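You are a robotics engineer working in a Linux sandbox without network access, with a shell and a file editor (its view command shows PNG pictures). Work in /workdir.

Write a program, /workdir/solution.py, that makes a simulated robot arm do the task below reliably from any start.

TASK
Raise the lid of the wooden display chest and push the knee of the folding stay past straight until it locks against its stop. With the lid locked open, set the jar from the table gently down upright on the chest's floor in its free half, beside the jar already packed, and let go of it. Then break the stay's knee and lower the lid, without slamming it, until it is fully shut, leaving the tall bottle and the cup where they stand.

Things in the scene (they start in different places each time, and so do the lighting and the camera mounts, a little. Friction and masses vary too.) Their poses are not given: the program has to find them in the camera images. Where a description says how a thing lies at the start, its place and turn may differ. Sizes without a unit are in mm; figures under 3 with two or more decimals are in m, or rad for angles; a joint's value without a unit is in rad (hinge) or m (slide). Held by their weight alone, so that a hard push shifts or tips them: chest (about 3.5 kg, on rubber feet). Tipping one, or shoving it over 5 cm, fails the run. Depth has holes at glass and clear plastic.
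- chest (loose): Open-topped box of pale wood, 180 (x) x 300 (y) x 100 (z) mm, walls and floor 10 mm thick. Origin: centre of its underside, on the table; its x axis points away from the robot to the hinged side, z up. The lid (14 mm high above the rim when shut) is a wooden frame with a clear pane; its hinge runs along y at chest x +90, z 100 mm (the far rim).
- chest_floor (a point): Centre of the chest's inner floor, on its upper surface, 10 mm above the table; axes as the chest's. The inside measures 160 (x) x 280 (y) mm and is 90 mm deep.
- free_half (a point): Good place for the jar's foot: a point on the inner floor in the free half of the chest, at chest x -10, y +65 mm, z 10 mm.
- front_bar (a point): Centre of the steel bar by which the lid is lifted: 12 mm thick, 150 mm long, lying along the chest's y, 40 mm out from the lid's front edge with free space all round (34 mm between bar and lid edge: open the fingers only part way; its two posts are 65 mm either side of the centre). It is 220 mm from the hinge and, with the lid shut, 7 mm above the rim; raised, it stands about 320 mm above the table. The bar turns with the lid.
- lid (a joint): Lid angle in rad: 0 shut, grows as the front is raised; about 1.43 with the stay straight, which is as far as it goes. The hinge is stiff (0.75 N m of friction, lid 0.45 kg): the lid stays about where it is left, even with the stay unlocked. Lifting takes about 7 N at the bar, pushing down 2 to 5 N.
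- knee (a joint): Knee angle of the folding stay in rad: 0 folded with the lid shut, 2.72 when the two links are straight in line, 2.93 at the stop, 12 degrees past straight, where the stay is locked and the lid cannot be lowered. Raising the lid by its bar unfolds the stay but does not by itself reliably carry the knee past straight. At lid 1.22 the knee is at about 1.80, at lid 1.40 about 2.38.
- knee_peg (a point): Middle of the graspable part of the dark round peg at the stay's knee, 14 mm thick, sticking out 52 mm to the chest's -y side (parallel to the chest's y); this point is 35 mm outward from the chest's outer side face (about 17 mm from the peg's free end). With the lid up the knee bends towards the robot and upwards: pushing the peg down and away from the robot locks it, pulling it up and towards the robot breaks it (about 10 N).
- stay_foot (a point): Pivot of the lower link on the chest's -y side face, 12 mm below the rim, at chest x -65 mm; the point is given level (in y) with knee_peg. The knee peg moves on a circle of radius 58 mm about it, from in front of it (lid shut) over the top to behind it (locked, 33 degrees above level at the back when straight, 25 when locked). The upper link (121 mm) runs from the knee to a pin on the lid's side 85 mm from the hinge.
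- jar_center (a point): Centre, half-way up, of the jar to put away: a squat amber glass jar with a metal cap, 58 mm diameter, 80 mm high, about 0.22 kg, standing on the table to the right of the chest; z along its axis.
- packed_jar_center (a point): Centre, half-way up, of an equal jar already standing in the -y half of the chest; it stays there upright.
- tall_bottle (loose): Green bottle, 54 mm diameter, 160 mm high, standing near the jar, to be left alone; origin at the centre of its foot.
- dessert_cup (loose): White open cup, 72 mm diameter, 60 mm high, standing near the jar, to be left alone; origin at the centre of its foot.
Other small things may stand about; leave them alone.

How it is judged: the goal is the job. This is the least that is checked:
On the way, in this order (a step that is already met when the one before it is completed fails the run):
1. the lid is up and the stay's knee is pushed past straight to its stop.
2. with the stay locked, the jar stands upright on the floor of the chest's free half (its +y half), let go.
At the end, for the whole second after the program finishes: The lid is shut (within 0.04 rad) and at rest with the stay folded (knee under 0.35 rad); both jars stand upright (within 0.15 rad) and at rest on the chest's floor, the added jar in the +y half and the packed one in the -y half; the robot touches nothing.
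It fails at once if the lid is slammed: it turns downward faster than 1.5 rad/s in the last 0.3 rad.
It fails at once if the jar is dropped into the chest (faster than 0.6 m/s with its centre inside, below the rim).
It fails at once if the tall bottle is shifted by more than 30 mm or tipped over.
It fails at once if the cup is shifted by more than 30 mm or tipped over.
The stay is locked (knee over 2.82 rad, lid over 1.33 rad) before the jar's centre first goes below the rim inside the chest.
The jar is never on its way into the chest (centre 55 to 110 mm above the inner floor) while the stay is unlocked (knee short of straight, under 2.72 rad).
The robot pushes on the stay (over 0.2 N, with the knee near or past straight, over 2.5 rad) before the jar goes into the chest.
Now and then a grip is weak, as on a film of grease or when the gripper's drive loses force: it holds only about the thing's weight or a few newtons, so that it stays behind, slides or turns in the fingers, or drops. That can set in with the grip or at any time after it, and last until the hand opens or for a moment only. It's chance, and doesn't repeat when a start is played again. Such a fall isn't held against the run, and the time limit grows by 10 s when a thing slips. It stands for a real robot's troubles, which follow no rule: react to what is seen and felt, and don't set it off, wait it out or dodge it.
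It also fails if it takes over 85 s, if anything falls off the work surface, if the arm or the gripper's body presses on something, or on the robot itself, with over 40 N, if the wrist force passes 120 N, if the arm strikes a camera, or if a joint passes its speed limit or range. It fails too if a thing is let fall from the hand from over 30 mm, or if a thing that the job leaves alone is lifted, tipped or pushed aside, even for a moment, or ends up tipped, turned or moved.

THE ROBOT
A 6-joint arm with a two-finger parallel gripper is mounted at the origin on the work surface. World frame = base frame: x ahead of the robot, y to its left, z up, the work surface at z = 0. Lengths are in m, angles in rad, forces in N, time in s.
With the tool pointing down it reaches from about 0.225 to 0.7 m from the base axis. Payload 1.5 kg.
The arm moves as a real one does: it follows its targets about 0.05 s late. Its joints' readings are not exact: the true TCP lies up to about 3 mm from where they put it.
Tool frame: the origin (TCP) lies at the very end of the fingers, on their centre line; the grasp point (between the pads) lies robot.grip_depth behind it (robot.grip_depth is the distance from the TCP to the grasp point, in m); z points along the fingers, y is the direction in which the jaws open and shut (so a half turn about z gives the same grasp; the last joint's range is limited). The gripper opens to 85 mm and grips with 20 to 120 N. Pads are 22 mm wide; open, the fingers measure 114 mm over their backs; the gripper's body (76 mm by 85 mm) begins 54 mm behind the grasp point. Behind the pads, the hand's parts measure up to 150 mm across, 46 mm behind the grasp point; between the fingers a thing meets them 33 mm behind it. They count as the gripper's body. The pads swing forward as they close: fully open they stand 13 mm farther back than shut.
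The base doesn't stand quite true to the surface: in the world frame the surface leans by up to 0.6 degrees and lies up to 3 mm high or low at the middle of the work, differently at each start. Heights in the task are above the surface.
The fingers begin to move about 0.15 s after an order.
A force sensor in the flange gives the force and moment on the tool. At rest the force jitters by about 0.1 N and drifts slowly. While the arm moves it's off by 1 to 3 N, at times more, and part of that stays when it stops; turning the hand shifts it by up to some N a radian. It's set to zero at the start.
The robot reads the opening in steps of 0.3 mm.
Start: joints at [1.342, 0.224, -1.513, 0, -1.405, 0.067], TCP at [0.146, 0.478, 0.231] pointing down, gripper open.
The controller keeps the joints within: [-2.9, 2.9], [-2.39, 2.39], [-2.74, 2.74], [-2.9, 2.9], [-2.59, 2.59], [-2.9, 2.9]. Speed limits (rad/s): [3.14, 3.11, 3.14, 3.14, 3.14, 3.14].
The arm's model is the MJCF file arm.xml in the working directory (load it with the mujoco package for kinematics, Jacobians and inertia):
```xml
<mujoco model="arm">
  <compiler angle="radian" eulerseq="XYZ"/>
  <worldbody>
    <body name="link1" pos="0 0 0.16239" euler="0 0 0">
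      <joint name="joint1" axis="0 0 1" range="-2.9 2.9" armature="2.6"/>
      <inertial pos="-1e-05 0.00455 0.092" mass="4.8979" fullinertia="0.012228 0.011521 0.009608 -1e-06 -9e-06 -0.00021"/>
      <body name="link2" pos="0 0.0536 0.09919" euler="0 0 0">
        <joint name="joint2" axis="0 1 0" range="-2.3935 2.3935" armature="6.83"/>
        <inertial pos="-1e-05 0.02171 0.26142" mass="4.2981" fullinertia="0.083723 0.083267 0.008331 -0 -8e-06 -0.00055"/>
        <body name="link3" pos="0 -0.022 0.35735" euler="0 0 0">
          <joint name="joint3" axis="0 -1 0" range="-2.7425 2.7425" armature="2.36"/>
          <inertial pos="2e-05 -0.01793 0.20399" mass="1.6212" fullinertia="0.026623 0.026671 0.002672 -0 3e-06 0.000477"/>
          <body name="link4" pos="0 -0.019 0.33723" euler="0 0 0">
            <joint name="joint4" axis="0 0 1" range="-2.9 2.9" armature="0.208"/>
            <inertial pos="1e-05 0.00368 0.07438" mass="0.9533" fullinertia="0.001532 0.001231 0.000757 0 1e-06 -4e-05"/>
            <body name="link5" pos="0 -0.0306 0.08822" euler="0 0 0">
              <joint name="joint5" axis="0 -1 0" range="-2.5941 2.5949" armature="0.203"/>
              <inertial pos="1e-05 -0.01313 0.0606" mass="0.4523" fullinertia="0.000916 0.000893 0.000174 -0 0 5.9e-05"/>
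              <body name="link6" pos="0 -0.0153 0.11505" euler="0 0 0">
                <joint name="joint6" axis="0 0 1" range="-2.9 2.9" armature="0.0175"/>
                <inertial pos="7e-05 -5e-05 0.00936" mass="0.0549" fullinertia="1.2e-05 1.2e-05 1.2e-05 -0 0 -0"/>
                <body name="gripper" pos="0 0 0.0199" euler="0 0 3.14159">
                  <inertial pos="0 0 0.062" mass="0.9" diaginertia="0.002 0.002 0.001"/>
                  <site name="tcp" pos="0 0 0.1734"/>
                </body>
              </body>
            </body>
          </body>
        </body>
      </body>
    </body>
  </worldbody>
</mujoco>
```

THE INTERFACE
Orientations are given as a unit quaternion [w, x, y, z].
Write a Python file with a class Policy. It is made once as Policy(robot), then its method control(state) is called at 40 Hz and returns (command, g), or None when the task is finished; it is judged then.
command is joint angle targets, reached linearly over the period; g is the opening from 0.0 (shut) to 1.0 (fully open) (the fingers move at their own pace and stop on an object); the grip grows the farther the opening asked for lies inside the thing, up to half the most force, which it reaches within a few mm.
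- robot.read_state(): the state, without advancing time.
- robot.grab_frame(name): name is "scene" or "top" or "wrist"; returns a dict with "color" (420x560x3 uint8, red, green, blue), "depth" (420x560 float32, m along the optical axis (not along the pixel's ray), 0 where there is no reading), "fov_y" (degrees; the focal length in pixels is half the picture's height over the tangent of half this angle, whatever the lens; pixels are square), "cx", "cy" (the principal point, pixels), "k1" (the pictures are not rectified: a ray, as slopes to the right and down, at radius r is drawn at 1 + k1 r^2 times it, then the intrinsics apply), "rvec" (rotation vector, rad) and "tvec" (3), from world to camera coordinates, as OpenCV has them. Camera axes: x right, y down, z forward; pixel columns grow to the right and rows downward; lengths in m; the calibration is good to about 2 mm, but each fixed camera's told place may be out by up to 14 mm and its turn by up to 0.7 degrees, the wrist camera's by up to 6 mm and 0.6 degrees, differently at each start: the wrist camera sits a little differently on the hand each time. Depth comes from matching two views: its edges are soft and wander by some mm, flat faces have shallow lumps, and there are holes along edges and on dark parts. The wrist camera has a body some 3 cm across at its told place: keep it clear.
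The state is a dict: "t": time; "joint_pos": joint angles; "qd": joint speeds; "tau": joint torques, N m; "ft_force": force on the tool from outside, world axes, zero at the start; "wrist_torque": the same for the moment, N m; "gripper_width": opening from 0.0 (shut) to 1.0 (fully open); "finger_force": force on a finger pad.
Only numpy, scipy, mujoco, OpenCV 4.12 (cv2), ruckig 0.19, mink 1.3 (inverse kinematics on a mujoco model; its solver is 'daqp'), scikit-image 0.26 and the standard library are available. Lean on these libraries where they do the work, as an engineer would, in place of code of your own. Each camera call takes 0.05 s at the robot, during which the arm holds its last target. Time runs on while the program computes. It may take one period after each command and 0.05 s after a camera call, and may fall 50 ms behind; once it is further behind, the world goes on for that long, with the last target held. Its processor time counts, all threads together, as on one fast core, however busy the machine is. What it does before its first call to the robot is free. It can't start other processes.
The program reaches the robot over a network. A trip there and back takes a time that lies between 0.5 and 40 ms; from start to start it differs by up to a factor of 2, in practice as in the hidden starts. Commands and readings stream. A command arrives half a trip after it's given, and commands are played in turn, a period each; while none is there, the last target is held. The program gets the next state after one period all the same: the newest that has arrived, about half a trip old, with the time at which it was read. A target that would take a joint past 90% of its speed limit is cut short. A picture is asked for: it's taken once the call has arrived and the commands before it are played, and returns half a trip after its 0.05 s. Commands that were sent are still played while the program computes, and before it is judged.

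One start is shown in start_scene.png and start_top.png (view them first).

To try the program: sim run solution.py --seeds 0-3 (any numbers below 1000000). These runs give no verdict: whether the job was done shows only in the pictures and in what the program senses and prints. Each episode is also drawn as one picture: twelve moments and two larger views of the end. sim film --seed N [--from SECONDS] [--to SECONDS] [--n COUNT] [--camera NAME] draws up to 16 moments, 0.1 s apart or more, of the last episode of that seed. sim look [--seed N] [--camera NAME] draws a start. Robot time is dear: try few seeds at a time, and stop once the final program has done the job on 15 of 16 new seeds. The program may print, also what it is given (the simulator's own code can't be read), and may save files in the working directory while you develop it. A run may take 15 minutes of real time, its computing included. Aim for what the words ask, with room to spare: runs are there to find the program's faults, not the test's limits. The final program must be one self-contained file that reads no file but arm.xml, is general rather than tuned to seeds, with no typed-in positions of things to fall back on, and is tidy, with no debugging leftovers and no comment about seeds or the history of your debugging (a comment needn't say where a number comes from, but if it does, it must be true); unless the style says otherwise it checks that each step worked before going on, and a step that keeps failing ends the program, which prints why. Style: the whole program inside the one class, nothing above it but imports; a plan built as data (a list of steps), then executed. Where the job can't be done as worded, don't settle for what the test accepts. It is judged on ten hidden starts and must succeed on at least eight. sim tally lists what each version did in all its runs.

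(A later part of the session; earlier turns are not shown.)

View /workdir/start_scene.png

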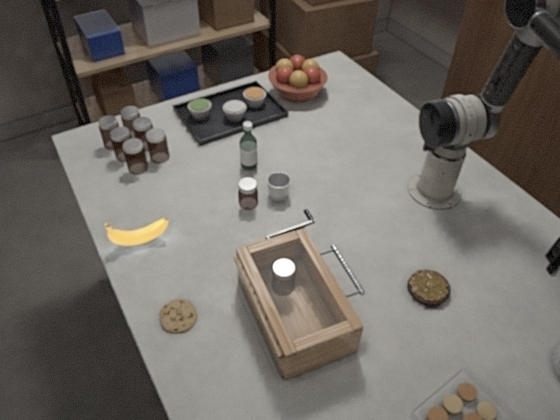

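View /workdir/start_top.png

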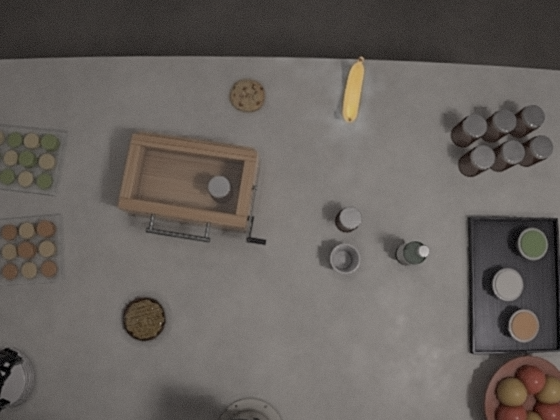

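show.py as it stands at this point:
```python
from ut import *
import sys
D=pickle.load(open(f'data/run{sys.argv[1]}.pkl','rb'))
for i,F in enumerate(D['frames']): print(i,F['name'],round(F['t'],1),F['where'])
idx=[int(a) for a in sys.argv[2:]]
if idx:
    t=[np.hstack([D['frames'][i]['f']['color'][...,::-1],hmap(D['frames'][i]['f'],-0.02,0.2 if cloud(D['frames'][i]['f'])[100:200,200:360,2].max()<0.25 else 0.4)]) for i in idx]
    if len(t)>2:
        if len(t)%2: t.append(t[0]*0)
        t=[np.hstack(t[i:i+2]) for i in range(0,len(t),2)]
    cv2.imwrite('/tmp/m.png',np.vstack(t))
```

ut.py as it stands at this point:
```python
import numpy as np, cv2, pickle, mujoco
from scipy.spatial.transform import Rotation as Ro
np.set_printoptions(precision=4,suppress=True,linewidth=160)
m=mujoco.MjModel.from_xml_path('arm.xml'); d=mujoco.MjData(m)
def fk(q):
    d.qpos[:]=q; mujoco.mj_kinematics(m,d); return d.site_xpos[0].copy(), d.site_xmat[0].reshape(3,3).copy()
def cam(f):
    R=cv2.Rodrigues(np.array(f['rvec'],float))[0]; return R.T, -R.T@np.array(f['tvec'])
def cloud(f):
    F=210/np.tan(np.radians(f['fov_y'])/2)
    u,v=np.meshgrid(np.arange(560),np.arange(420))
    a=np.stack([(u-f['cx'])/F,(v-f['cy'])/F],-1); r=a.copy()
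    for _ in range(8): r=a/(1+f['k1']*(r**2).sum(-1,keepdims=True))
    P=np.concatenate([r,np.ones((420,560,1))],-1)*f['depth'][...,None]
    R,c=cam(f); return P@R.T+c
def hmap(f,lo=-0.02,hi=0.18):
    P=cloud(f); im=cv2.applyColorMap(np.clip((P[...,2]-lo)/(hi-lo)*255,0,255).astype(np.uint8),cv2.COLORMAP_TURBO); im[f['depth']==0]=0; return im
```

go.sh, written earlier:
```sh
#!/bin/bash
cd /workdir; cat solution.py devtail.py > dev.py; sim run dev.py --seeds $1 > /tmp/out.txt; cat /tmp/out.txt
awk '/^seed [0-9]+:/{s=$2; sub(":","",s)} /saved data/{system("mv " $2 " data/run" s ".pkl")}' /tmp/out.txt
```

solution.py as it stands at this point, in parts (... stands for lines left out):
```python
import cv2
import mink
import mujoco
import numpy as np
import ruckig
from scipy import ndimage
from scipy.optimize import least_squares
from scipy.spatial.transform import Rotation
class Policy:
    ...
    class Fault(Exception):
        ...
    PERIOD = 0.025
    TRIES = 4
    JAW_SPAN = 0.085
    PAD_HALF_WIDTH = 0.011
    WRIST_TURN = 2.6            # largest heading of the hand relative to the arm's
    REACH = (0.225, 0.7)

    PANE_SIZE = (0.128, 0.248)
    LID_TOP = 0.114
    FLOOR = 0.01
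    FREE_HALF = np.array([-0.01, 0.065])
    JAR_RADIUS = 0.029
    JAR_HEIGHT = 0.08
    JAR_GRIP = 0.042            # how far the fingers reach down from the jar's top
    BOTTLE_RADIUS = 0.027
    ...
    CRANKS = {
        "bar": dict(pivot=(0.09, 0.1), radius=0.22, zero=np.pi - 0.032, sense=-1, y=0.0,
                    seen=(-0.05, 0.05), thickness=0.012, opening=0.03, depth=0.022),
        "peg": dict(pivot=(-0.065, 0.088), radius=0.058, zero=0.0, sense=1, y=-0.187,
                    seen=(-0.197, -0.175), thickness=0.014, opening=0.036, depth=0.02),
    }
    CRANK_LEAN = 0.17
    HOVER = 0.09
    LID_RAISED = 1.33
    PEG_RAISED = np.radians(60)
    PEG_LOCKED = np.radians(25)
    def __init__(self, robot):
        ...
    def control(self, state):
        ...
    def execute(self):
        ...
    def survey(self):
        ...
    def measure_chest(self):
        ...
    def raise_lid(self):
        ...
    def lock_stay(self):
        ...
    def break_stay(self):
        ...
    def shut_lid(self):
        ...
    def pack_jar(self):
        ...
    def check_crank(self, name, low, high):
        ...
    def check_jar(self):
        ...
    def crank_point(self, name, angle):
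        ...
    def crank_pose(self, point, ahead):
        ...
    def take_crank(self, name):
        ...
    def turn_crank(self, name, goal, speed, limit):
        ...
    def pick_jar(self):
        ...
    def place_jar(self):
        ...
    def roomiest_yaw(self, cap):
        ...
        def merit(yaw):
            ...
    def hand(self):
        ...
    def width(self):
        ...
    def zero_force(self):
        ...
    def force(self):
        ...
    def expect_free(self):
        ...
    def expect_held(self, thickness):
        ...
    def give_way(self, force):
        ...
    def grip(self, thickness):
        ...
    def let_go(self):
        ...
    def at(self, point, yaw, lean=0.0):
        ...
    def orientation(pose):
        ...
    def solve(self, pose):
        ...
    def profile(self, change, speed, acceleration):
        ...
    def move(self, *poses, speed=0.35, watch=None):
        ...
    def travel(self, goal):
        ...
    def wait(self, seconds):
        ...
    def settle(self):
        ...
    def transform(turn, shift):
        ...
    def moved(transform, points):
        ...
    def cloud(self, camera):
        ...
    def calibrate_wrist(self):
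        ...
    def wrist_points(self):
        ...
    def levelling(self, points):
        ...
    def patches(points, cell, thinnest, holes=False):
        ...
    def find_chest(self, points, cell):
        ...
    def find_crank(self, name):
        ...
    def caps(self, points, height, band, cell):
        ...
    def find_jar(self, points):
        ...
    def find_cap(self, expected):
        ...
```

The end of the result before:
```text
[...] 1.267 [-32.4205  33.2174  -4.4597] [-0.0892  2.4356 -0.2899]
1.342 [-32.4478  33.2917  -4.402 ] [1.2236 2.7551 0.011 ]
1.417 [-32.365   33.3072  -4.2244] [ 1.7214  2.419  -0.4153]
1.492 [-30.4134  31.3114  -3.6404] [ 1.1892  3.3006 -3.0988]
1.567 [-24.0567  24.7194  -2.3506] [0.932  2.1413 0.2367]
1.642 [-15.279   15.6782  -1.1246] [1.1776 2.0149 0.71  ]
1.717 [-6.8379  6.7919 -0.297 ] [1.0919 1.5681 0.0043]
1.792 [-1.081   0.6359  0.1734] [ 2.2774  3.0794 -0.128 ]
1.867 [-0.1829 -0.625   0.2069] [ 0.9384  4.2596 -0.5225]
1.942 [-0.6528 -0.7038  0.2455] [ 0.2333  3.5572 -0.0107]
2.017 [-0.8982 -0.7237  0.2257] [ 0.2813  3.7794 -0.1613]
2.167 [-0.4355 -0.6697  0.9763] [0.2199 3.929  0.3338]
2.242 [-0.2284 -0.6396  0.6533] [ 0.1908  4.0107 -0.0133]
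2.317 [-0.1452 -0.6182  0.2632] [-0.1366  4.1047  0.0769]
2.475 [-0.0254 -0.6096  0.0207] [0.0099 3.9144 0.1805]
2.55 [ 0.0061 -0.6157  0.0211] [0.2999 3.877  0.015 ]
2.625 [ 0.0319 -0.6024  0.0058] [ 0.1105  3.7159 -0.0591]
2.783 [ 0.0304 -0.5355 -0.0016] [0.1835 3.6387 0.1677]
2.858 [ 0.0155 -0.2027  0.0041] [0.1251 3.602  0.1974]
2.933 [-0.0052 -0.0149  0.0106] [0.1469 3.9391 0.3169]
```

```bash
cd /workdir; sed -i 's/PANE_SIZE = (0.128, 0.248)/PANE_SIZE = (0.126, 0.245)/' solution.py; ./go.sh 4
```

```text
seed 4: ran (45.91 s)
  peaks (forces smoothed over 0.04 s; joint_speed as a share of its limit): {'wrist_N': 25.2, 'joint_speed': 0.48}
  printed:
      4.2 bar believed 0.000 seen 0.011 off-circle mm [-0.5  0.   0. ]
      10.6 bar believed 1.330 seen 1.330 off-circle mm [-0.2  0.   0.9]
      12.5 peg believed 1.047 seen 1.115 off-circle mm [0. 0. 0.]
      18.3 peg believed 0.303 seen 0.478 off-circle mm [-0.4  0.  -0.2]
      19.7 cap [ 0.0411 -0.3383  0.0817] off mm [-6.6 -3.2 -0.6]
      28.6 cap [-0.0102  0.0653  0.0916] off mm [-0.2  0.3  1.6]
      30.3 peg believed 0.478 seen 0.476 off-circle mm [-0.5  0.  -0.3]
      34.8 peg believed 1.047 seen 1.069 off-circle mm [-3.2  0.  -5.8]
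      36.6 bar believed 1.330 seen 1.377 off-circle mm [-0.3  0.   1.7]
      44.5 bar believed 0.000 seen 0.010 off-circle mm [-6.   0.   0.3]
    44.5 s: the jar is packed and the lid is shut
      saved data/r_40195.pkl chest [ 0.574  0.042 -0.004]
seed 4 drawn, picture: /workdir/pics/film_6_4.png
1 run
```

View /workdir/pics/film_6_4.png

```bash
cd /workdir; python show.py 4 3 4 5 6 7 8 9 10 11 12; cat > tr.py <<'E'
from ut import *
import sys
D=pickle.load(open(f'data/run{sys.argv[1]}.pkl','rb')); a,b,n=float(sys.argv[2]),float(sys.argv[3]),int(sys.argv[4])
np.set_printoptions(precision=1,suppress=True,linewidth=200,formatter={'float':lambda x:'%6.1f'%x})
for L in [L for L in D['log'] if a<=L['st']['t']<=b][::n]:
    st=L['st']; C=L['chest']; p,R=fk(st['joint_pos']); g=p-0.02*R[:,2]; c=C[:3,:3].T
    print('%5.2f'%st['t'],'%-32s'%L['stack'][:32],'g',1000*c@(g-C[:3,3]),'lag',1000*c@(L['pose'][:3]-p),'F',c@(st['ft_force']-L['tare']),'w %4.1f ff %4.1f'%(85*st['gripper_width'],st['finger_force']),'%.3f %.3f'%(L['angle']['bar'],L['angle']['peg']))
E
python tr.py 4 4.2 18.3 4
```

View /tmp/m.png

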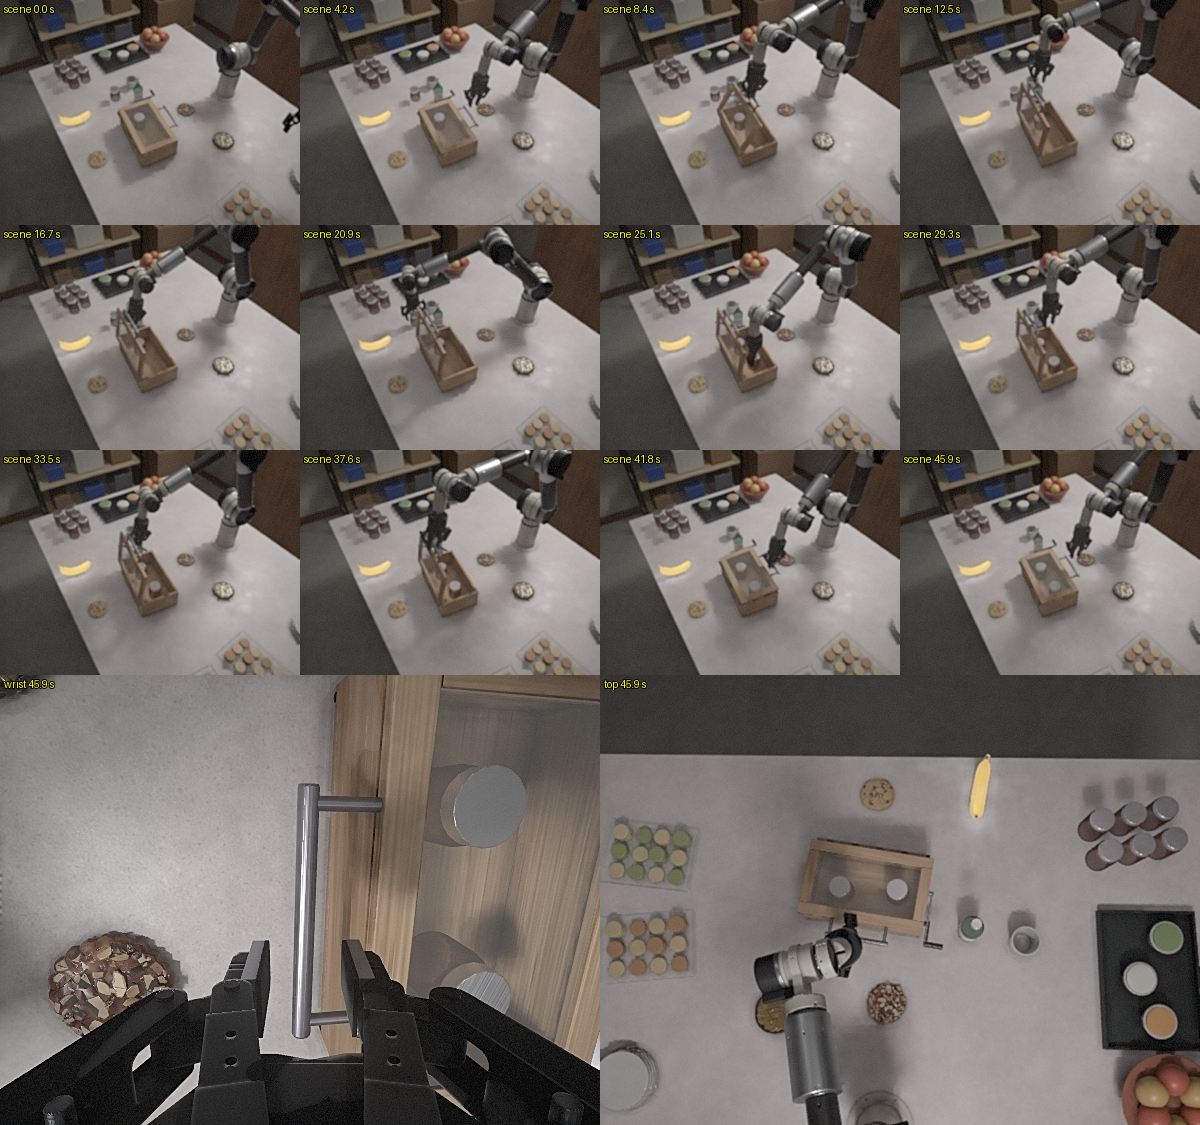

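```text
0 wrist 0.0 survey/calibrate_wrist/cloud
1 top 0.0 survey/cloud
2 wrist 2.0 measure_chest/wrist_points/cloud
3 wrist 4.2 raise_lid/take_crank/find_crank/find_crank/wrist_points/cloud
4 wrist 10.6 check_crank/find_crank/find_crank/wrist_points/cloud
5 wrist 12.5 lock_stay/take_crank/find_crank/find_crank/wrist_points/cloud
6 wrist 18.3 check_crank/find_crank/find_crank/wrist_points/cloud
7 wrist 19.7 pack_jar/pick_jar/find_cap/find_cap/wrist_points/cloud
8 wrist 28.6 check_jar/find_cap/find_cap/wrist_points/cloud
9 wrist 30.3 break_stay/take_crank/find_crank/find_crank/wrist_points/cloud
10 wrist 34.8 check_crank/find_crank/find_crank/wrist_points/cloud
11 wrist 36.6 shut_lid/take_crank/find_crank/find_crank/wrist_points/cloud
12 wrist 44.5 check_crank/find_crank/find_crank/wrist_points/cloud
 4.22 raise_lid/take_crank/settle/wait g [-143.8    0.0  195.4] lag [  -1.0   -0.0   -1.6] F [   0.6   -0.4    0.1] w 30.1 ff  0.0 0.000 1.047
 4.40 raise_lid/take_crank/move        g [-144.6    0.1  194.2] lag [   0.1   -0.1   -2.0] F [  -0.1    0.3    0.4] w 30.1 ff  0.0 0.011 1.047
 4.50 raise_lid/take_crank/move        g [-143.9    0.3  193.2] lag [   0.9   -0.3  -10.0] F [  -0.2    0.4    0.6] w 30.1 ff  0.0 0.011 1.047
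 4.60 raise_lid/take_crank/move        g [-142.1    1.0  184.6] lag [   1.1   -1.0  -13.4] F [  -0.2    0.6    0.1] w 30.1 ff  0.0 0.011 1.047
 4.70 raise_lid/take_crank/move        g [-141.1    1.5  170.7] lag [   2.5   -1.5  -12.6] F [   0.3    0.1    0.1] w 30.1 ff  0.0 0.011 1.047
 4.80 raise_lid/take_crank/move        g [-139.1    2.3  157.3] lag [   2.9   -2.4  -13.7] F [   0.2   -0.3    1.2] w 30.1 ff  0.0 0.011 1.047
 4.90 raise_lid/take_crank/move        g [-136.9    2.7  142.7] lag [   2.8   -2.7  -11.4] F [   0.6    0.7   -0.3] w 30.1 ff  0.0 0.011 1.047
 5.00 raise_lid/take_crank/move        g [-135.0    2.7  130.1] lag [   3.0   -2.7  -10.8] F [  -0.2    0.9    0.1] w 30.1 ff  0.0 0.011 1.047
 5.10 raise_lid/take_crank/move        g [-132.7    2.8  118.4] lag [   2.4   -2.8   -8.7] F [   0.0    1.4   -0.4] w 30.1 ff  0.0 0.011 1.047
 5.20 raise_lid/take_crank/move        g [-131.4    2.2  108.4] lag [   1.5   -2.2   -0.8] F [   0.2    0.4   -0.9] w 30.1 ff  0.0 0.011 1.047
 5.30 raise_lid/take_crank/grip/wait   g [-131.2    1.2  105.9] lag [   1.3   -1.2    1.7] F [   0.0    0.6    0.6] w 30.1 ff  0.0 0.011 1.047
 5.40 raise_lid/take_crank/grip        g [-131.0    0.5  105.9] lag [   1.1   -0.5    1.7] F [  -0.2    0.4   -0.3] w 30.1 ff  0.0 0.011 1.047
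 5.50 raise_lid/take_crank/grip        g [-130.9    0.1  105.9] lag [   1.0   -0.1    1.7] F [  -0.0    0.2   -0.1] w 30.1 ff  0.0 0.011 1.047
 5.60 raise_lid/take_crank/grip        g [-130.9   -0.1  105.9] lag [   1.0    0.2    1.7] F [  -0.1    0.9   -0.1] w 25.2 ff  0.0 0.011 1.047
 5.70 raise_lid/take_crank/grip        g [-130.8   -0.2  105.9] lag [   0.9    0.3    1.7] F [  -0.1    0.3   -0.2] w 18.3 ff  0.0 0.011 1.047
 5.80 raise_lid/take_crank/grip        g [-129.6   -0.3  106.3] lag [  -0.2    0.3    1.2] F [   4.0   -0.1   -3.5] w 11.5 ff 14.0 0.011 1.047
 5.90 raise_lid/take_crank/grip        g [-129.6   -0.3  106.4] lag [  -0.1    0.3    0.9] F [   2.3    0.9   -4.7] w 10.1 ff 58.3 0.011 1.047
 6.00 raise_lid/take_crank/grip        g [-129.6   -0.3  106.4] lag [   0.0    0.4    0.6] F [   2.3    1.1   -5.0] w 10.1 ff 58.3 0.011 1.047
 6.10 raise_lid/turn_crank             g [-129.6   -0.3  106.4] lag [   0.1    0.4    0.4] F [   2.0    1.3   -5.0] w 10.1 ff 58.3 0.011 1.047
 6.20 raise_lid/turn_crank             g [-129.6   -0.3  106.4] lag [   0.1    0.4    1.1] F [   2.3    1.2   -4.7] w 10.1 ff 58.3 0.014 1.047
 6.30 raise_lid/turn_crank             g [-129.6   -0.3  106.4] lag [   0.4    0.5    3.8] F [   4.5    1.7   -6.8] w 10.1 ff 58.3 0.027 1.047
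 6.40 raise_lid/turn_crank             g [-129.5   -0.3  108.7] lag [   1.1    0.7    6.8] F [   5.3    3.2   -7.2] w 10.1 ff 58.2 0.051 1.047
 6.50 raise_lid/turn_crank             g [-129.2   -0.3  113.9] lag [   1.9    0.9    9.4] F [   4.5    2.9   -8.9] w 10.1 ff 58.2 0.087 1.047
 6.60 raise_lid/turn_crank             g [-128.6   -0.3  121.4] lag [   3.1    1.0   11.8] F [   4.8    1.9   -9.5] w 10.1 ff 58.1 0.133 1.047
 6.70 raise_lid/turn_crank             g [-127.3   -0.3  131.1] lag [   4.3    1.0   12.9] F [   1.7    0.7   -8.8] w 10.1 ff 58.2 0.183 1.047
 6.80 raise_lid/turn_crank             g [-125.4   -0.3  142.3] lag [   5.0    1.0   12.3] F [  -1.5    0.6   -9.7] w 10.1 ff 58.2 0.233 1.047
 6.90 raise_lid/turn_crank             g [-122.8   -0.3  153.6] lag [   5.5    1.0   11.6] F [  -4.8   -0.7   -7.4] w 10.1 ff 58.2 0.283 1.047
 7.00 raise_lid/turn_crank             g [-119.7   -0.3  164.4] lag [   6.0    1.0   11.2] F [  -8.7   -1.7   -5.7] w 10.1 ff 58.3 0.333 1.047
 7.10 raise_lid/turn_crank             g [-116.3   -0.3  174.8] lag [   6.6    0.9   11.1] F [  -7.7   -1.8   -7.3] w 10.1 ff 58.1 0.383 1.047
 7.20 raise_lid/turn_crank             g [-112.4   -0.4  185.1] lag [   7.1    0.9   10.8] F [  -8.7   -1.6   -6.1] w 10.1 ff 58.2 0.433 1.047
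 7.30 raise_lid/turn_crank             g [-107.6   -0.4  196.0] lag [   7.3    0.9    9.7] F [  -6.6   -1.4   -5.2] w 10.1 ff 58.2 0.483 1.047
 7.40 raise_lid/turn_crank             g [-101.5   -0.4  208.1] lag [   6.8    0.9    7.0] F [  -5.2   -2.2   -6.0] w 10.1 ff 58.2 0.533 1.047
 7.50 raise_lid/turn_crank             g [ -95.3   -0.5  218.8] lag [   6.6    0.9    5.4] F [  -2.3   -2.3   -9.8] w 10.1 ff 58.0 0.583 1.047
 7.60 raise_lid/turn_crank             g [ -89.3   -0.6  227.9] lag [   7.3    1.0    5.1] F [  -3.8   -1.6   -7.4] w 10.1 ff 58.1 0.633 1.047
 7.70 raise_lid/turn_crank             g [ -83.1   -0.7  236.6] lag [   8.1    1.0    4.9] F [  -5.3   -1.7   -6.2] w 10.1 ff 58.2 0.683 1.047
 7.80 raise_lid/turn_crank             g [ -76.2   -0.8  245.2] lag [   8.5    1.1    4.4] F [  -4.1   -2.3   -8.3] w 10.1 ff 58.1 0.733 1.047
 7.90 raise_lid/turn_crank             g [ -68.8   -0.8  253.6] lag [   9.0    1.1    3.8] F [  -5.8   -1.5   -5.9] w 10.1 ff 58.2 0.783 1.047
 8.00 raise_lid/turn_crank             g [ -61.3   -0.9  261.5] lag [   9.6    1.2    3.3] F [  -8.0   -1.7   -4.3] w 10.1 ff 58.2 0.833 1.047
 8.10 raise_lid/turn_crank             g [ -53.1   -1.1  269.0] lag [  10.0    1.2    2.8] F [ -10.9   -3.5   -0.6] w 10.1 ff 58.5 0.883 1.047
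 8.20 raise_lid/turn_crank             g [ -44.5   -1.2  276.2] lag [  10.1    1.2    2.1] F [  -6.9   -3.2   -5.1] w 10.1 ff 58.1 0.933 1.047
 8.30 raise_lid/turn_crank             g [ -35.6   -1.3  283.1] lag [  10.4    1.3    1.3] F [  -7.4   -2.0   -3.0] w 10.1 ff 58.3 0.983 1.047
 8.40 raise_lid/turn_crank             g [ -26.6   -1.4  289.4] lag [  10.8    1.4    0.8] F [  -9.7   -2.6   -1.9] w 10.1 ff 58.3 1.033 1.047
 8.50 raise_lid/turn_crank             g [ -17.2   -1.6  295.1] lag [  11.1    1.4    0.3] F [ -14.1   -2.9    2.9] w 10.1 ff 58.9 1.083 1.047
 8.60 raise_lid/turn_crank             g [  -7.3   -1.7  300.6] lag [  11.1    1.5   -0.6] F [  -7.8   -3.6   -4.2] w 10.1 ff 58.2 1.133 1.047
 8.70 raise_lid/turn_crank             g [   2.8   -1.9  305.6] lag [  11.2    1.5   -1.5] F [  -6.9   -3.0   -3.2] w 10.1 ff 58.3 1.183 1.047
 8.80 raise_lid/turn_crank             g [  12.8   -2.0  310.0] lag [  11.3    1.6   -2.2] F [  -7.2   -2.7    0.1] w 10.1 ff 58.3 1.232 1.047
 8.90 raise_lid/turn_crank             g [  22.9   -2.2  313.5] lag [   9.9    1.7   -3.1] F [  -9.8   -1.8    5.4] w 10.1 ff 59.8 1.273 1.047
 9.00 raise_lid/turn_crank             g [  32.2   -2.3  316.6] lag [   7.0    1.8   -4.4] F [  -7.3   -3.1    0.2] w 10.1 ff 58.5 1.303 1.047
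 9.10 raise_lid/turn_crank             g [  38.3   -2.4  318.4] lag [   4.8    1.7   -5.0] F [  -6.1   -3.2    5.5] w 10.1 ff 58.3 1.322 1.047
 9.20 raise_lid/turn_crank             g [  42.7   -2.5  319.6] lag [   2.1    1.7   -5.7] F [  -7.3   -1.7    2.3] w 10.1 ff 58.6 1.329 1.047
 9.30 raise_lid/turn_crank             g [  44.0   -2.5  319.9] lag [   0.8    1.6   -5.9] F [  -7.1   -2.5    1.4] w 10.1 ff 58.5 1.330 1.047
 9.40 raise_lid/let_go/wait            g [  44.1   -2.5  319.9] lag [   0.8    1.6   -5.9] F [  -6.9   -2.7    0.8] w 10.1 ff 58.5 1.330 1.047
 9.50 raise_lid/let_go/wait            g [  44.1   -2.5  319.9] lag [   0.8    1.6   -5.9] F [  -6.9   -2.6    0.9] w 10.1 ff 58.5 1.330 1.047
 9.60 raise_lid/let_go/wait            g [  44.2   -2.1  319.9] lag [   0.7    1.2   -5.9] F [  -0.7    0.3   -0.7] w 23.3 ff  0.0 1.330 1.047
 9.70 raise_lid/let_go/wait            g [  44.2   -1.9  318.4] lag [   0.7    1.0   -4.4] F [  -0.4    0.2   -0.2] w 30.1 ff  0.0 1.330 1.047
 9.80 raise_lid/let_go/move            g [  44.5   -1.8  316.7] lag [   0.2    0.8   -1.1] F [  -0.1   -0.2   -0.4] w 30.1 ff  0.0 1.330 1.047
 9.90 raise_lid/let_go/move            g [  45.0   -1.6  316.5] lag [  -2.1    0.6    9.6] F [  -1.4   -0.5   -1.4] w 30.1 ff  0.0 1.330 1.047
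10.00 raise_lid/let_go/move            g [  43.8   -1.8  324.0] lag [  -4.5    0.9   23.7] F [  -0.5   -0.6   -1.4] w 30.1 ff  0.0 1.330 1.047
10.10 raise_lid/let_go/move            g [  40.6   -2.6  343.4] lag [  -5.6    1.7   29.9] F [  -0.7    0.6   -2.2] w 30.1 ff  0.0 1.330 1.047
10.20 raise_lid/let_go/move            g [  37.0   -3.5  370.5] lag [  -5.6    2.6   22.8] F [   0.0    1.4    0.3] w 30.1 ff  0.0 1.330 1.047
10.30 raise_lid/let_go/move            g [  34.3   -3.6  392.1] lag [  -4.4    2.6    9.7] F [  -0.4    0.3   -0.1] w 30.1 ff  0.0 1.330 1.047
10.40 raise_lid/let_go/move            g [  32.7   -3.3  401.2] lag [  -3.0    2.3    1.5] F [  -0.5    0.7    0.2] w 30.1 ff  0.0 1.330 1.047
10.50 check_crank/settle/wait          g [  31.8   -2.5  401.4] lag [  -2.0    1.5    1.4] F [  -0.6   -0.3   -0.8] w 30.1 ff  0.0 1.330 1.047
10.60 check_crank/settle/wait          g [  31.3   -1.7  401.9] lag [  -1.5    0.7    0.9] F [   0.1   -0.1   -1.0] w 30.1 ff  0.0 1.330 1.047
10.78 lock_stay/take_crank/travel/move g [  30.6   -0.9  403.4] lag [  -1.6   -1.7   -0.7] F [  -0.3   -0.0   -1.1] w 30.1 ff  0.0 1.330 1.047
10.88 lock_stay/take_crank/travel/move g [  29.4   -1.3  403.7] lag [  -5.2  -12.5   -1.0] F [  -0.2    1.2   -0.3] w 30.1 ff  0.0 1.330 1.047
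10.98 lock_stay/take_crank/travel/move g [  22.5  -10.8  402.1] lag [  -8.5  -26.6    0.6] F [   0.8    2.5   -0.7] w 35.9 ff  0.0 1.330 1.047
11.08 lock_stay/take_crank/travel/move g [  11.9  -34.5  401.5] lag [ -12.8  -37.2    1.2] F [   0.3    2.3    0.5] w 36.1 ff  0.0 1.330 1.047
11.18 lock_stay/take_crank/travel/move g [  -3.5  -69.4  402.0] lag [ -13.5  -39.2    0.8] F [  -0.0   -0.9   -1.1] w 36.1 ff  0.0 1.330 1.047
11.28 lock_stay/take_crank/travel/move g [ -20.0 -107.2  402.9] lag [ -12.4  -36.8   -0.2] F [  -0.5   -0.3   -0.3] w 36.1 ff  0.0 1.330 1.047
11.38 lock_stay/take_crank/travel/move g [ -35.4 -142.9  403.5] lag [  -8.5  -27.5   -1.4] F [  -2.4    0.6   -0.9] w 36.1 ff  0.0 1.330 1.047
11.48 lock_stay/take_crank/travel/move g [ -46.6 -169.6  403.3] lag [  -3.2  -14.4   -9.0] F [   0.3    0.0   -1.3] w 36.1 ff  0.0 1.330 1.047
11.58 lock_stay/take_crank/travel/move g [ -51.5 -183.3  396.3] lag [   0.3   -3.6  -21.4] F [  -0.7   -0.8    0.1] w 36.1 ff  0.0 1.330 1.047
11.68 lock_stay/take_crank/travel/move g [ -52.1 -185.9  376.4] lag [   0.9   -1.1  -32.1] F [   0.0    0.3    0.7] w 36.1 ff  0.0 1.330 1.047
11.78 lock_stay/take_crank/travel/move g [ -52.1 -185.7  344.9] lag [   0.9   -1.3  -35.5] F [   0.4   -0.1   -0.1] w 36.1 ff  0.0 1.330 1.047
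11.88 lock_stay/take_crank/travel/move g [ -53.0 -185.6  310.0] lag [   1.8   -1.4  -35.0] F [  -2.1   -0.4    0.3] w 36.1 ff  0.0 1.330 1.047
11.98 lock_stay/take_crank/travel/move g [ -53.1 -185.6  278.2] lag [   1.8   -1.4  -30.8] F [   0.5   -0.1    0.2] w 36.1 ff  0.0 1.330 1.047
12.08 lock_stay/take_crank/travel/move g [ -53.4 -185.5  250.4] lag [   2.2   -1.5  -18.7] F [   0.4    0.1   -1.4] w 36.1 ff  0.0 1.330 1.047
12.18 lock_stay/take_crank/travel/move g [ -53.4 -185.5  234.3] lag [   2.2   -1.5   -7.2] F [  -0.2    0.4   -0.9] w 36.1 ff  0.0 1.330 1.047
12.28 lock_stay/take_crank/settle/wait g [ -52.2 -185.5  229.7] lag [   1.0   -1.4   -2.7] F [  -0.2    0.3   -0.4] w 36.1 ff  0.0 1.330 1.047
12.38 lock_stay/take_crank/settle/wait g [ -51.7 -185.6  228.9] lag [   0.5   -1.4   -2.0] F [  -0.0   -0.0    0.4] w 36.1 ff  0.0 1.330 1.047
12.57 lock_stay/take_crank/move        g [ -51.4 -186.1  227.8] lag [   0.2   -0.9   -1.0] F [  -0.4   -0.2    0.0] w 36.1 ff  0.0 1.330 1.115
12.67 lock_stay/take_crank/move        g [ -51.2 -186.6  227.3] lag [   0.4   -0.4   -5.6] F [  -0.4    0.2    0.2] w 36.1 ff  0.0 1.330 1.115
12.77 lock_stay/take_crank/move        g [ -49.2 -187.0  223.6] lag [  -0.5    0.0  -13.3] F [  -0.1    0.0    1.1] w 36.1 ff  0.0 1.330 1.115
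12.87 lock_stay/take_crank/move        g [ -48.8 -187.1  210.9] lag [   0.3    0.1  -12.8] F [  -0.0    0.3   -0.1] w 36.1 ff  0.0 1.330 1.115
12.97 lock_stay/take_crank/move        g [ -48.4 -187.0  196.8] lag [   1.9    0.0  -14.3] F [  -0.4    0.0    0.7] w 36.1 ff  0.0 1.330 1.115
13.07 lock_stay/take_crank/move        g [ -46.3 -187.3  181.7] lag [   2.0    0.3  -13.8] F [  -0.1    0.0    0.2] w 36.1 ff  0.0 1.330 1.115
13.17 lock_stay/take_crank/move        g [ -44.7 -187.5  166.1] lag [   2.5    0.4  -10.3] F [  -0.0   -0.1   -1.0] w 36.1 ff  0.0 1.330 1.115
13.27 lock_stay/take_crank/move        g [ -42.4 -187.8  154.3] lag [   2.1    0.8   -9.7] F [  -0.6    0.3    0.7] w 36.1 ff  0.0 1.330 1.115
13.37 lock_stay/take_crank/move        g [ -40.4 -188.0  143.6] lag [   0.9    1.0   -3.4] F [  -0.7    0.6   -0.6] w 36.1 ff  0.0 1.330 1.115
13.47 lock_stay/take_crank/grip/wait   g [ -40.3 -188.0  138.4] lag [   0.9    1.0    1.7] F [  -0.0   -0.2   -0.7] w 36.1 ff  0.0 1.330 1.115
13.57 lock_stay/take_crank/grip        g [ -40.3 -188.0  138.4] lag [   0.8    1.0    1.7] F [   0.1   -0.0    0.2] w 36.1 ff  0.0 1.330 1.115
13.67 lock_stay/take_crank/grip        g [ -40.3 -188.0  138.4] lag [   0.8    1.0    1.7] F [  -0.0   -0.2    0.5] w 36.1 ff  0.0 1.330 1.115
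13.77 lock_stay/take_crank/grip        g [ -40.3 -188.0  138.4] lag [   0.8    1.0    1.7] F [  -0.4   -0.2    0.0] w 32.8 ff  0.0 1.330 1.115
13.87 lock_stay/take_crank/grip        g [ -40.3 -188.0  138.4] lag [   0.8    1.0    1.7] F [   0.2   -0.3   -0.0] w 26.0 ff  0.0 1.330 1.115
13.97 lock_stay/take_crank/grip        g [ -40.2 -187.6  138.4] lag [   0.8    0.6    1.7] F [   0.2    0.0    0.3] w 18.9 ff  0.0 1.330 1.115
14.07 lock_stay/take_crank/grip        g [ -39.1 -187.4  138.8] lag [  -0.2    0.4    1.4] F [   3.2   -2.3   -0.2] w 12.6 ff 43.3 1.330 1.115
14.17 lock_stay/take_crank/grip        g [ -39.1 -187.4  138.9] lag [  -0.1    0.3    1.1] F [   2.7   -2.2   -2.6] w 12.3 ff 58.3 1.330 1.115
14.27 lock_stay/take_crank/grip        g [ -39.1 -187.4  138.9] lag [   0.0    0.2    1.0] F [   2.5   -1.8   -2.6] w 12.3 ff 58.3 1.330 1.115
14.37 lock_stay/turn_crank             g [ -39.1 -187.4  138.9] lag [   0.1    0.1    0.9] F [   2.7   -2.5   -2.4] w 12.3 ff 58.3 1.330 1.115
14.47 lock_stay/turn_crank             g [ -39.1 -187.4  138.9] lag [   1.1    0.1    0.4] F [   2.5   -2.3   -2.6] w 12.3 ff 58.4 1.330 1.096
14.57 lock_stay/turn_crank             g [ -39.2 -187.4  139.1] lag [   3.7    0.0   -1.3] F [   1.0   -2.1   -9.1] w 12.3 ff 58.3 1.330 1.045
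14.67 lock_stay/turn_crank             g [ -38.4 -187.4  138.6] lag [   5.7   -0.2   -3.0] F [  -8.9   -3.0    2.1] w 12.3 ff 59.7 1.330 0.984
14.77 lock_stay/turn_crank             g [ -35.4 -187.5  137.3] lag [   5.6   -0.1   -3.8] F [ -10.3   -2.4    7.3] w 12.3 ff 60.2 1.330 0.924
14.87 lock_stay/turn_crank             g [ -32.8 -187.6  135.9] lag [   5.7   -0.1   -4.6] F [ -12.4   -2.6   13.3] w 12.3 ff 60.8 1.330 0.864
14.97 lock_stay/turn_crank             g [ -30.5 -187.6  134.1] lag [   6.0   -0.2   -5.1] F [  -8.8   -3.1   12.1] w 12.3 ff 61.2 1.330 0.803
15.07 lock_stay/turn_crank             g [ -28.2 -187.6  132.1] lag [   6.3   -0.3   -5.6] F [  -9.7   -2.7    7.8] w 12.3 ff 61.3 1.330 0.743
15.17 lock_stay/turn_crank             g [ -25.6 -187.6  129.5] lag [   6.0   -0.3   -5.6] F [  -8.8   -2.1    7.5] w 12.3 ff 61.6 1.330 0.682
15.27 lock_stay/turn_crank             g [ -23.3 -187.7  126.8] lag [   5.8   -0.2   -5.7] F [ -10.4   -2.4   14.8] w 12.3 ff 62.5 1.330 0.622
15.37 lock_stay/turn_crank             g [ -21.0 -187.7  123.9] lag [   5.3   -0.2   -5.5] F [  -8.8   -2.7   13.9] w 12.3 ff 62.9 1.330 0.566
15.47 lock_stay/turn_crank             g [ -19.1 -187.7  121.1] lag [   4.2   -0.3   -4.1] F [  -8.2   -1.9   12.2] w 12.3 ff 63.3 1.330 0.539
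15.57 lock_stay/turn_crank             g [ -18.1 -187.7  119.6] lag [   3.2   -0.3   -2.7] F [  -6.0   -2.4    6.4] w 12.3 ff 63.3 1.330 0.536
15.67 lock_stay/turn_crank             g [ -18.0 -187.7  119.3] lag [   3.3   -0.3   -2.9] F [  -5.8   -1.9    6.9] w 12.3 ff 63.3 1.330 0.527
15.77 lock_stay/turn_crank             g [ -17.9 -187.7  119.1] lag [   3.7   -0.3   -3.6] F [  -6.3   -2.2    8.1] w 12.3 ff 63.4 1.330 0.510
15.87 lock_stay/turn_crank             g [ -17.4 -187.7  118.4] lag [   3.7   -0.3   -3.7] F [  -6.7   -1.0    9.9] w 12.3 ff 63.6 1.330 0.492
15.97 lock_stay/turn_crank             g [ -16.9 -187.7  117.6] lag [   3.7   -0.3   -3.9] F [  -7.9   -1.7   11.0] w 12.3 ff 63.7 1.330 0.475
16.07 lock_stay/turn_crank             g [ -16.5 -187.7  116.9] lag [   3.7   -0.3   -4.1] F [  -8.5   -1.8   13.1] w 12.3 ff 63.9 1.330 0.458
16.17 lock_stay/turn_crank             g [ -15.8 -187.7  115.6] lag [   3.4   -0.4   -3.6] F [  -5.5   -1.8    8.2] w 12.3 ff 64.0 1.330 0.441
16.27 lock_stay/turn_crank             g [ -15.3 -187.7  114.9] lag [   3.3   -0.4   -3.8] F [  -6.6   -2.0    9.3] w 12.3 ff 64.1 1.330 0.424
16.37 lock_stay/turn_crank             g [ -14.9 -187.7  114.2] lag [   3.3   -0.4   -4.1] F [  -7.1   -1.7   11.2] w 12.3 ff 64.3 1.330 0.406
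16.47 lock_stay/turn_crank             g [ -14.6 -187.8  113.5] lag [   3.3   -0.4   -4.3] F [  -8.2   -1.6   14.0] w 12.3 ff 64.5 1.330 0.389
16.57 lock_stay/turn_crank             g [ -13.9 -187.8  112.2] lag [   3.0   -0.4   -4.0] F [  -5.6   -1.4    8.9] w 12.3 ff 64.7 1.330 0.372
16.67 lock_stay/turn_crank             g [ -13.6 -187.8  111.4] lag [   2.9   -0.4   -4.1] F [  -6.2   -1.1   11.3] w 12.3 ff 64.8 1.330 0.355
16.77 lock_stay/turn_crank             g [ -13.3 -187.8  110.8] lag [   3.0   -0.4   -4.4] F [  -6.5   -0.9   12.7] w 12.3 ff 65.0 1.330 0.337
16.87 lock_stay/turn_crank             g [ -12.9 -187.8  110.0] lag [   2.9   -0.4   -4.7] F [  -7.8   -0.9   14.8] w 12.3 ff 65.2 1.330 0.320
16.97 lock_stay/turn_crank             g [ -12.5 -187.8  109.0] lag [   2.6   -0.4   -4.6] F [  -9.8   -0.6   17.2] w 12.3 ff 66.0 1.330 0.303
17.07 lock_stay/let_go/wait            g [ -12.4 -187.8  108.8] lag [   2.5   -0.4   -4.5] F [ -13.5   -0.2   21.9] w 12.3 ff 66.4 1.330 0.303
17.17 lock_stay/let_go/wait            g [ -12.4 -187.8  108.8] lag [   2.5   -0.4   -4.5] F [ -13.6   -0.3   22.0] w 12.3 ff 66.4 1.330 0.303
17.27 lock_stay/let_go/wait            g [ -10.4 -187.8  108.1] lag [   0.4   -0.4   -3.7] F [  -0.0   -0.8    0.5] w 25.5 ff  0.0 1.330 0.303
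17.37 lock_stay/let_go/wait            g [ -10.3 -187.8  106.8] lag [   0.3   -0.4   -2.4] F [  -0.1   -0.1    0.3] w 35.9 ff  0.0 1.330 0.303
17.47 lock_stay/let_go/move            g [ -10.1 -187.8  105.8] lag [  -0.1   -0.4    0.2] F [   0.3   -0.1    0.3] w 36.1 ff  0.0 1.330 0.303
17.57 lock_stay/let_go/move            g [ -10.1 -187.8  105.6] lag [  -1.9   -0.4   10.9] F [  -0.0   -0.1   -0.0] w 36.1 ff  0.0 1.330 0.303
17.67 lock_stay/let_go/move            g [ -13.5 -187.4  111.4] lag [  -2.1   -0.9   26.7] F [   0.9    0.1   -2.3] w 36.1 ff  0.0 1.330 0.303
17.77 lock_stay/let_go/move            g [ -17.4 -186.8  133.1] lag [  -2.6   -1.5   30.5] F [   1.4   -0.3   -0.4] w 36.1 ff  0.0 1.330 0.303
17.87 lock_stay/let_go/move            g [ -20.3 -186.3  161.0] lag [  -3.1   -1.9   22.6] F [   0.1   -0.2    0.3] w 36.1 ff  0.0 1.330 0.303
17.97 lock_stay/let_go/move            g [ -22.6 -185.9  182.8] lag [  -2.5   -2.3    9.3] F [  -0.1    0.0    1.2] w 36.1 ff  0.0 1.330 0.303
18.07 lock_stay/let_go/move            g [ -23.8 -185.8  191.9] lag [  -1.4   -2.5    1.1] F [   0.1   -0.3    1.0] w 36.1 ff  0.0 1.330 0.303
18.17 check_crank/settle/wait          g [ -24.4 -185.7  192.3] lag [  -0.7   -2.6    0.8] F [   0.4   -0.2   -0.0] w 36.1 ff  0.0 1.330 0.303
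18.27 check_crank/settle/wait          g [ -24.6 -185.9  192.3] lag [  -0.5   -2.3    0.8] F [   0.4   -0.6   -0.3] w 36.1 ff  0.0 1.330 0.303
```

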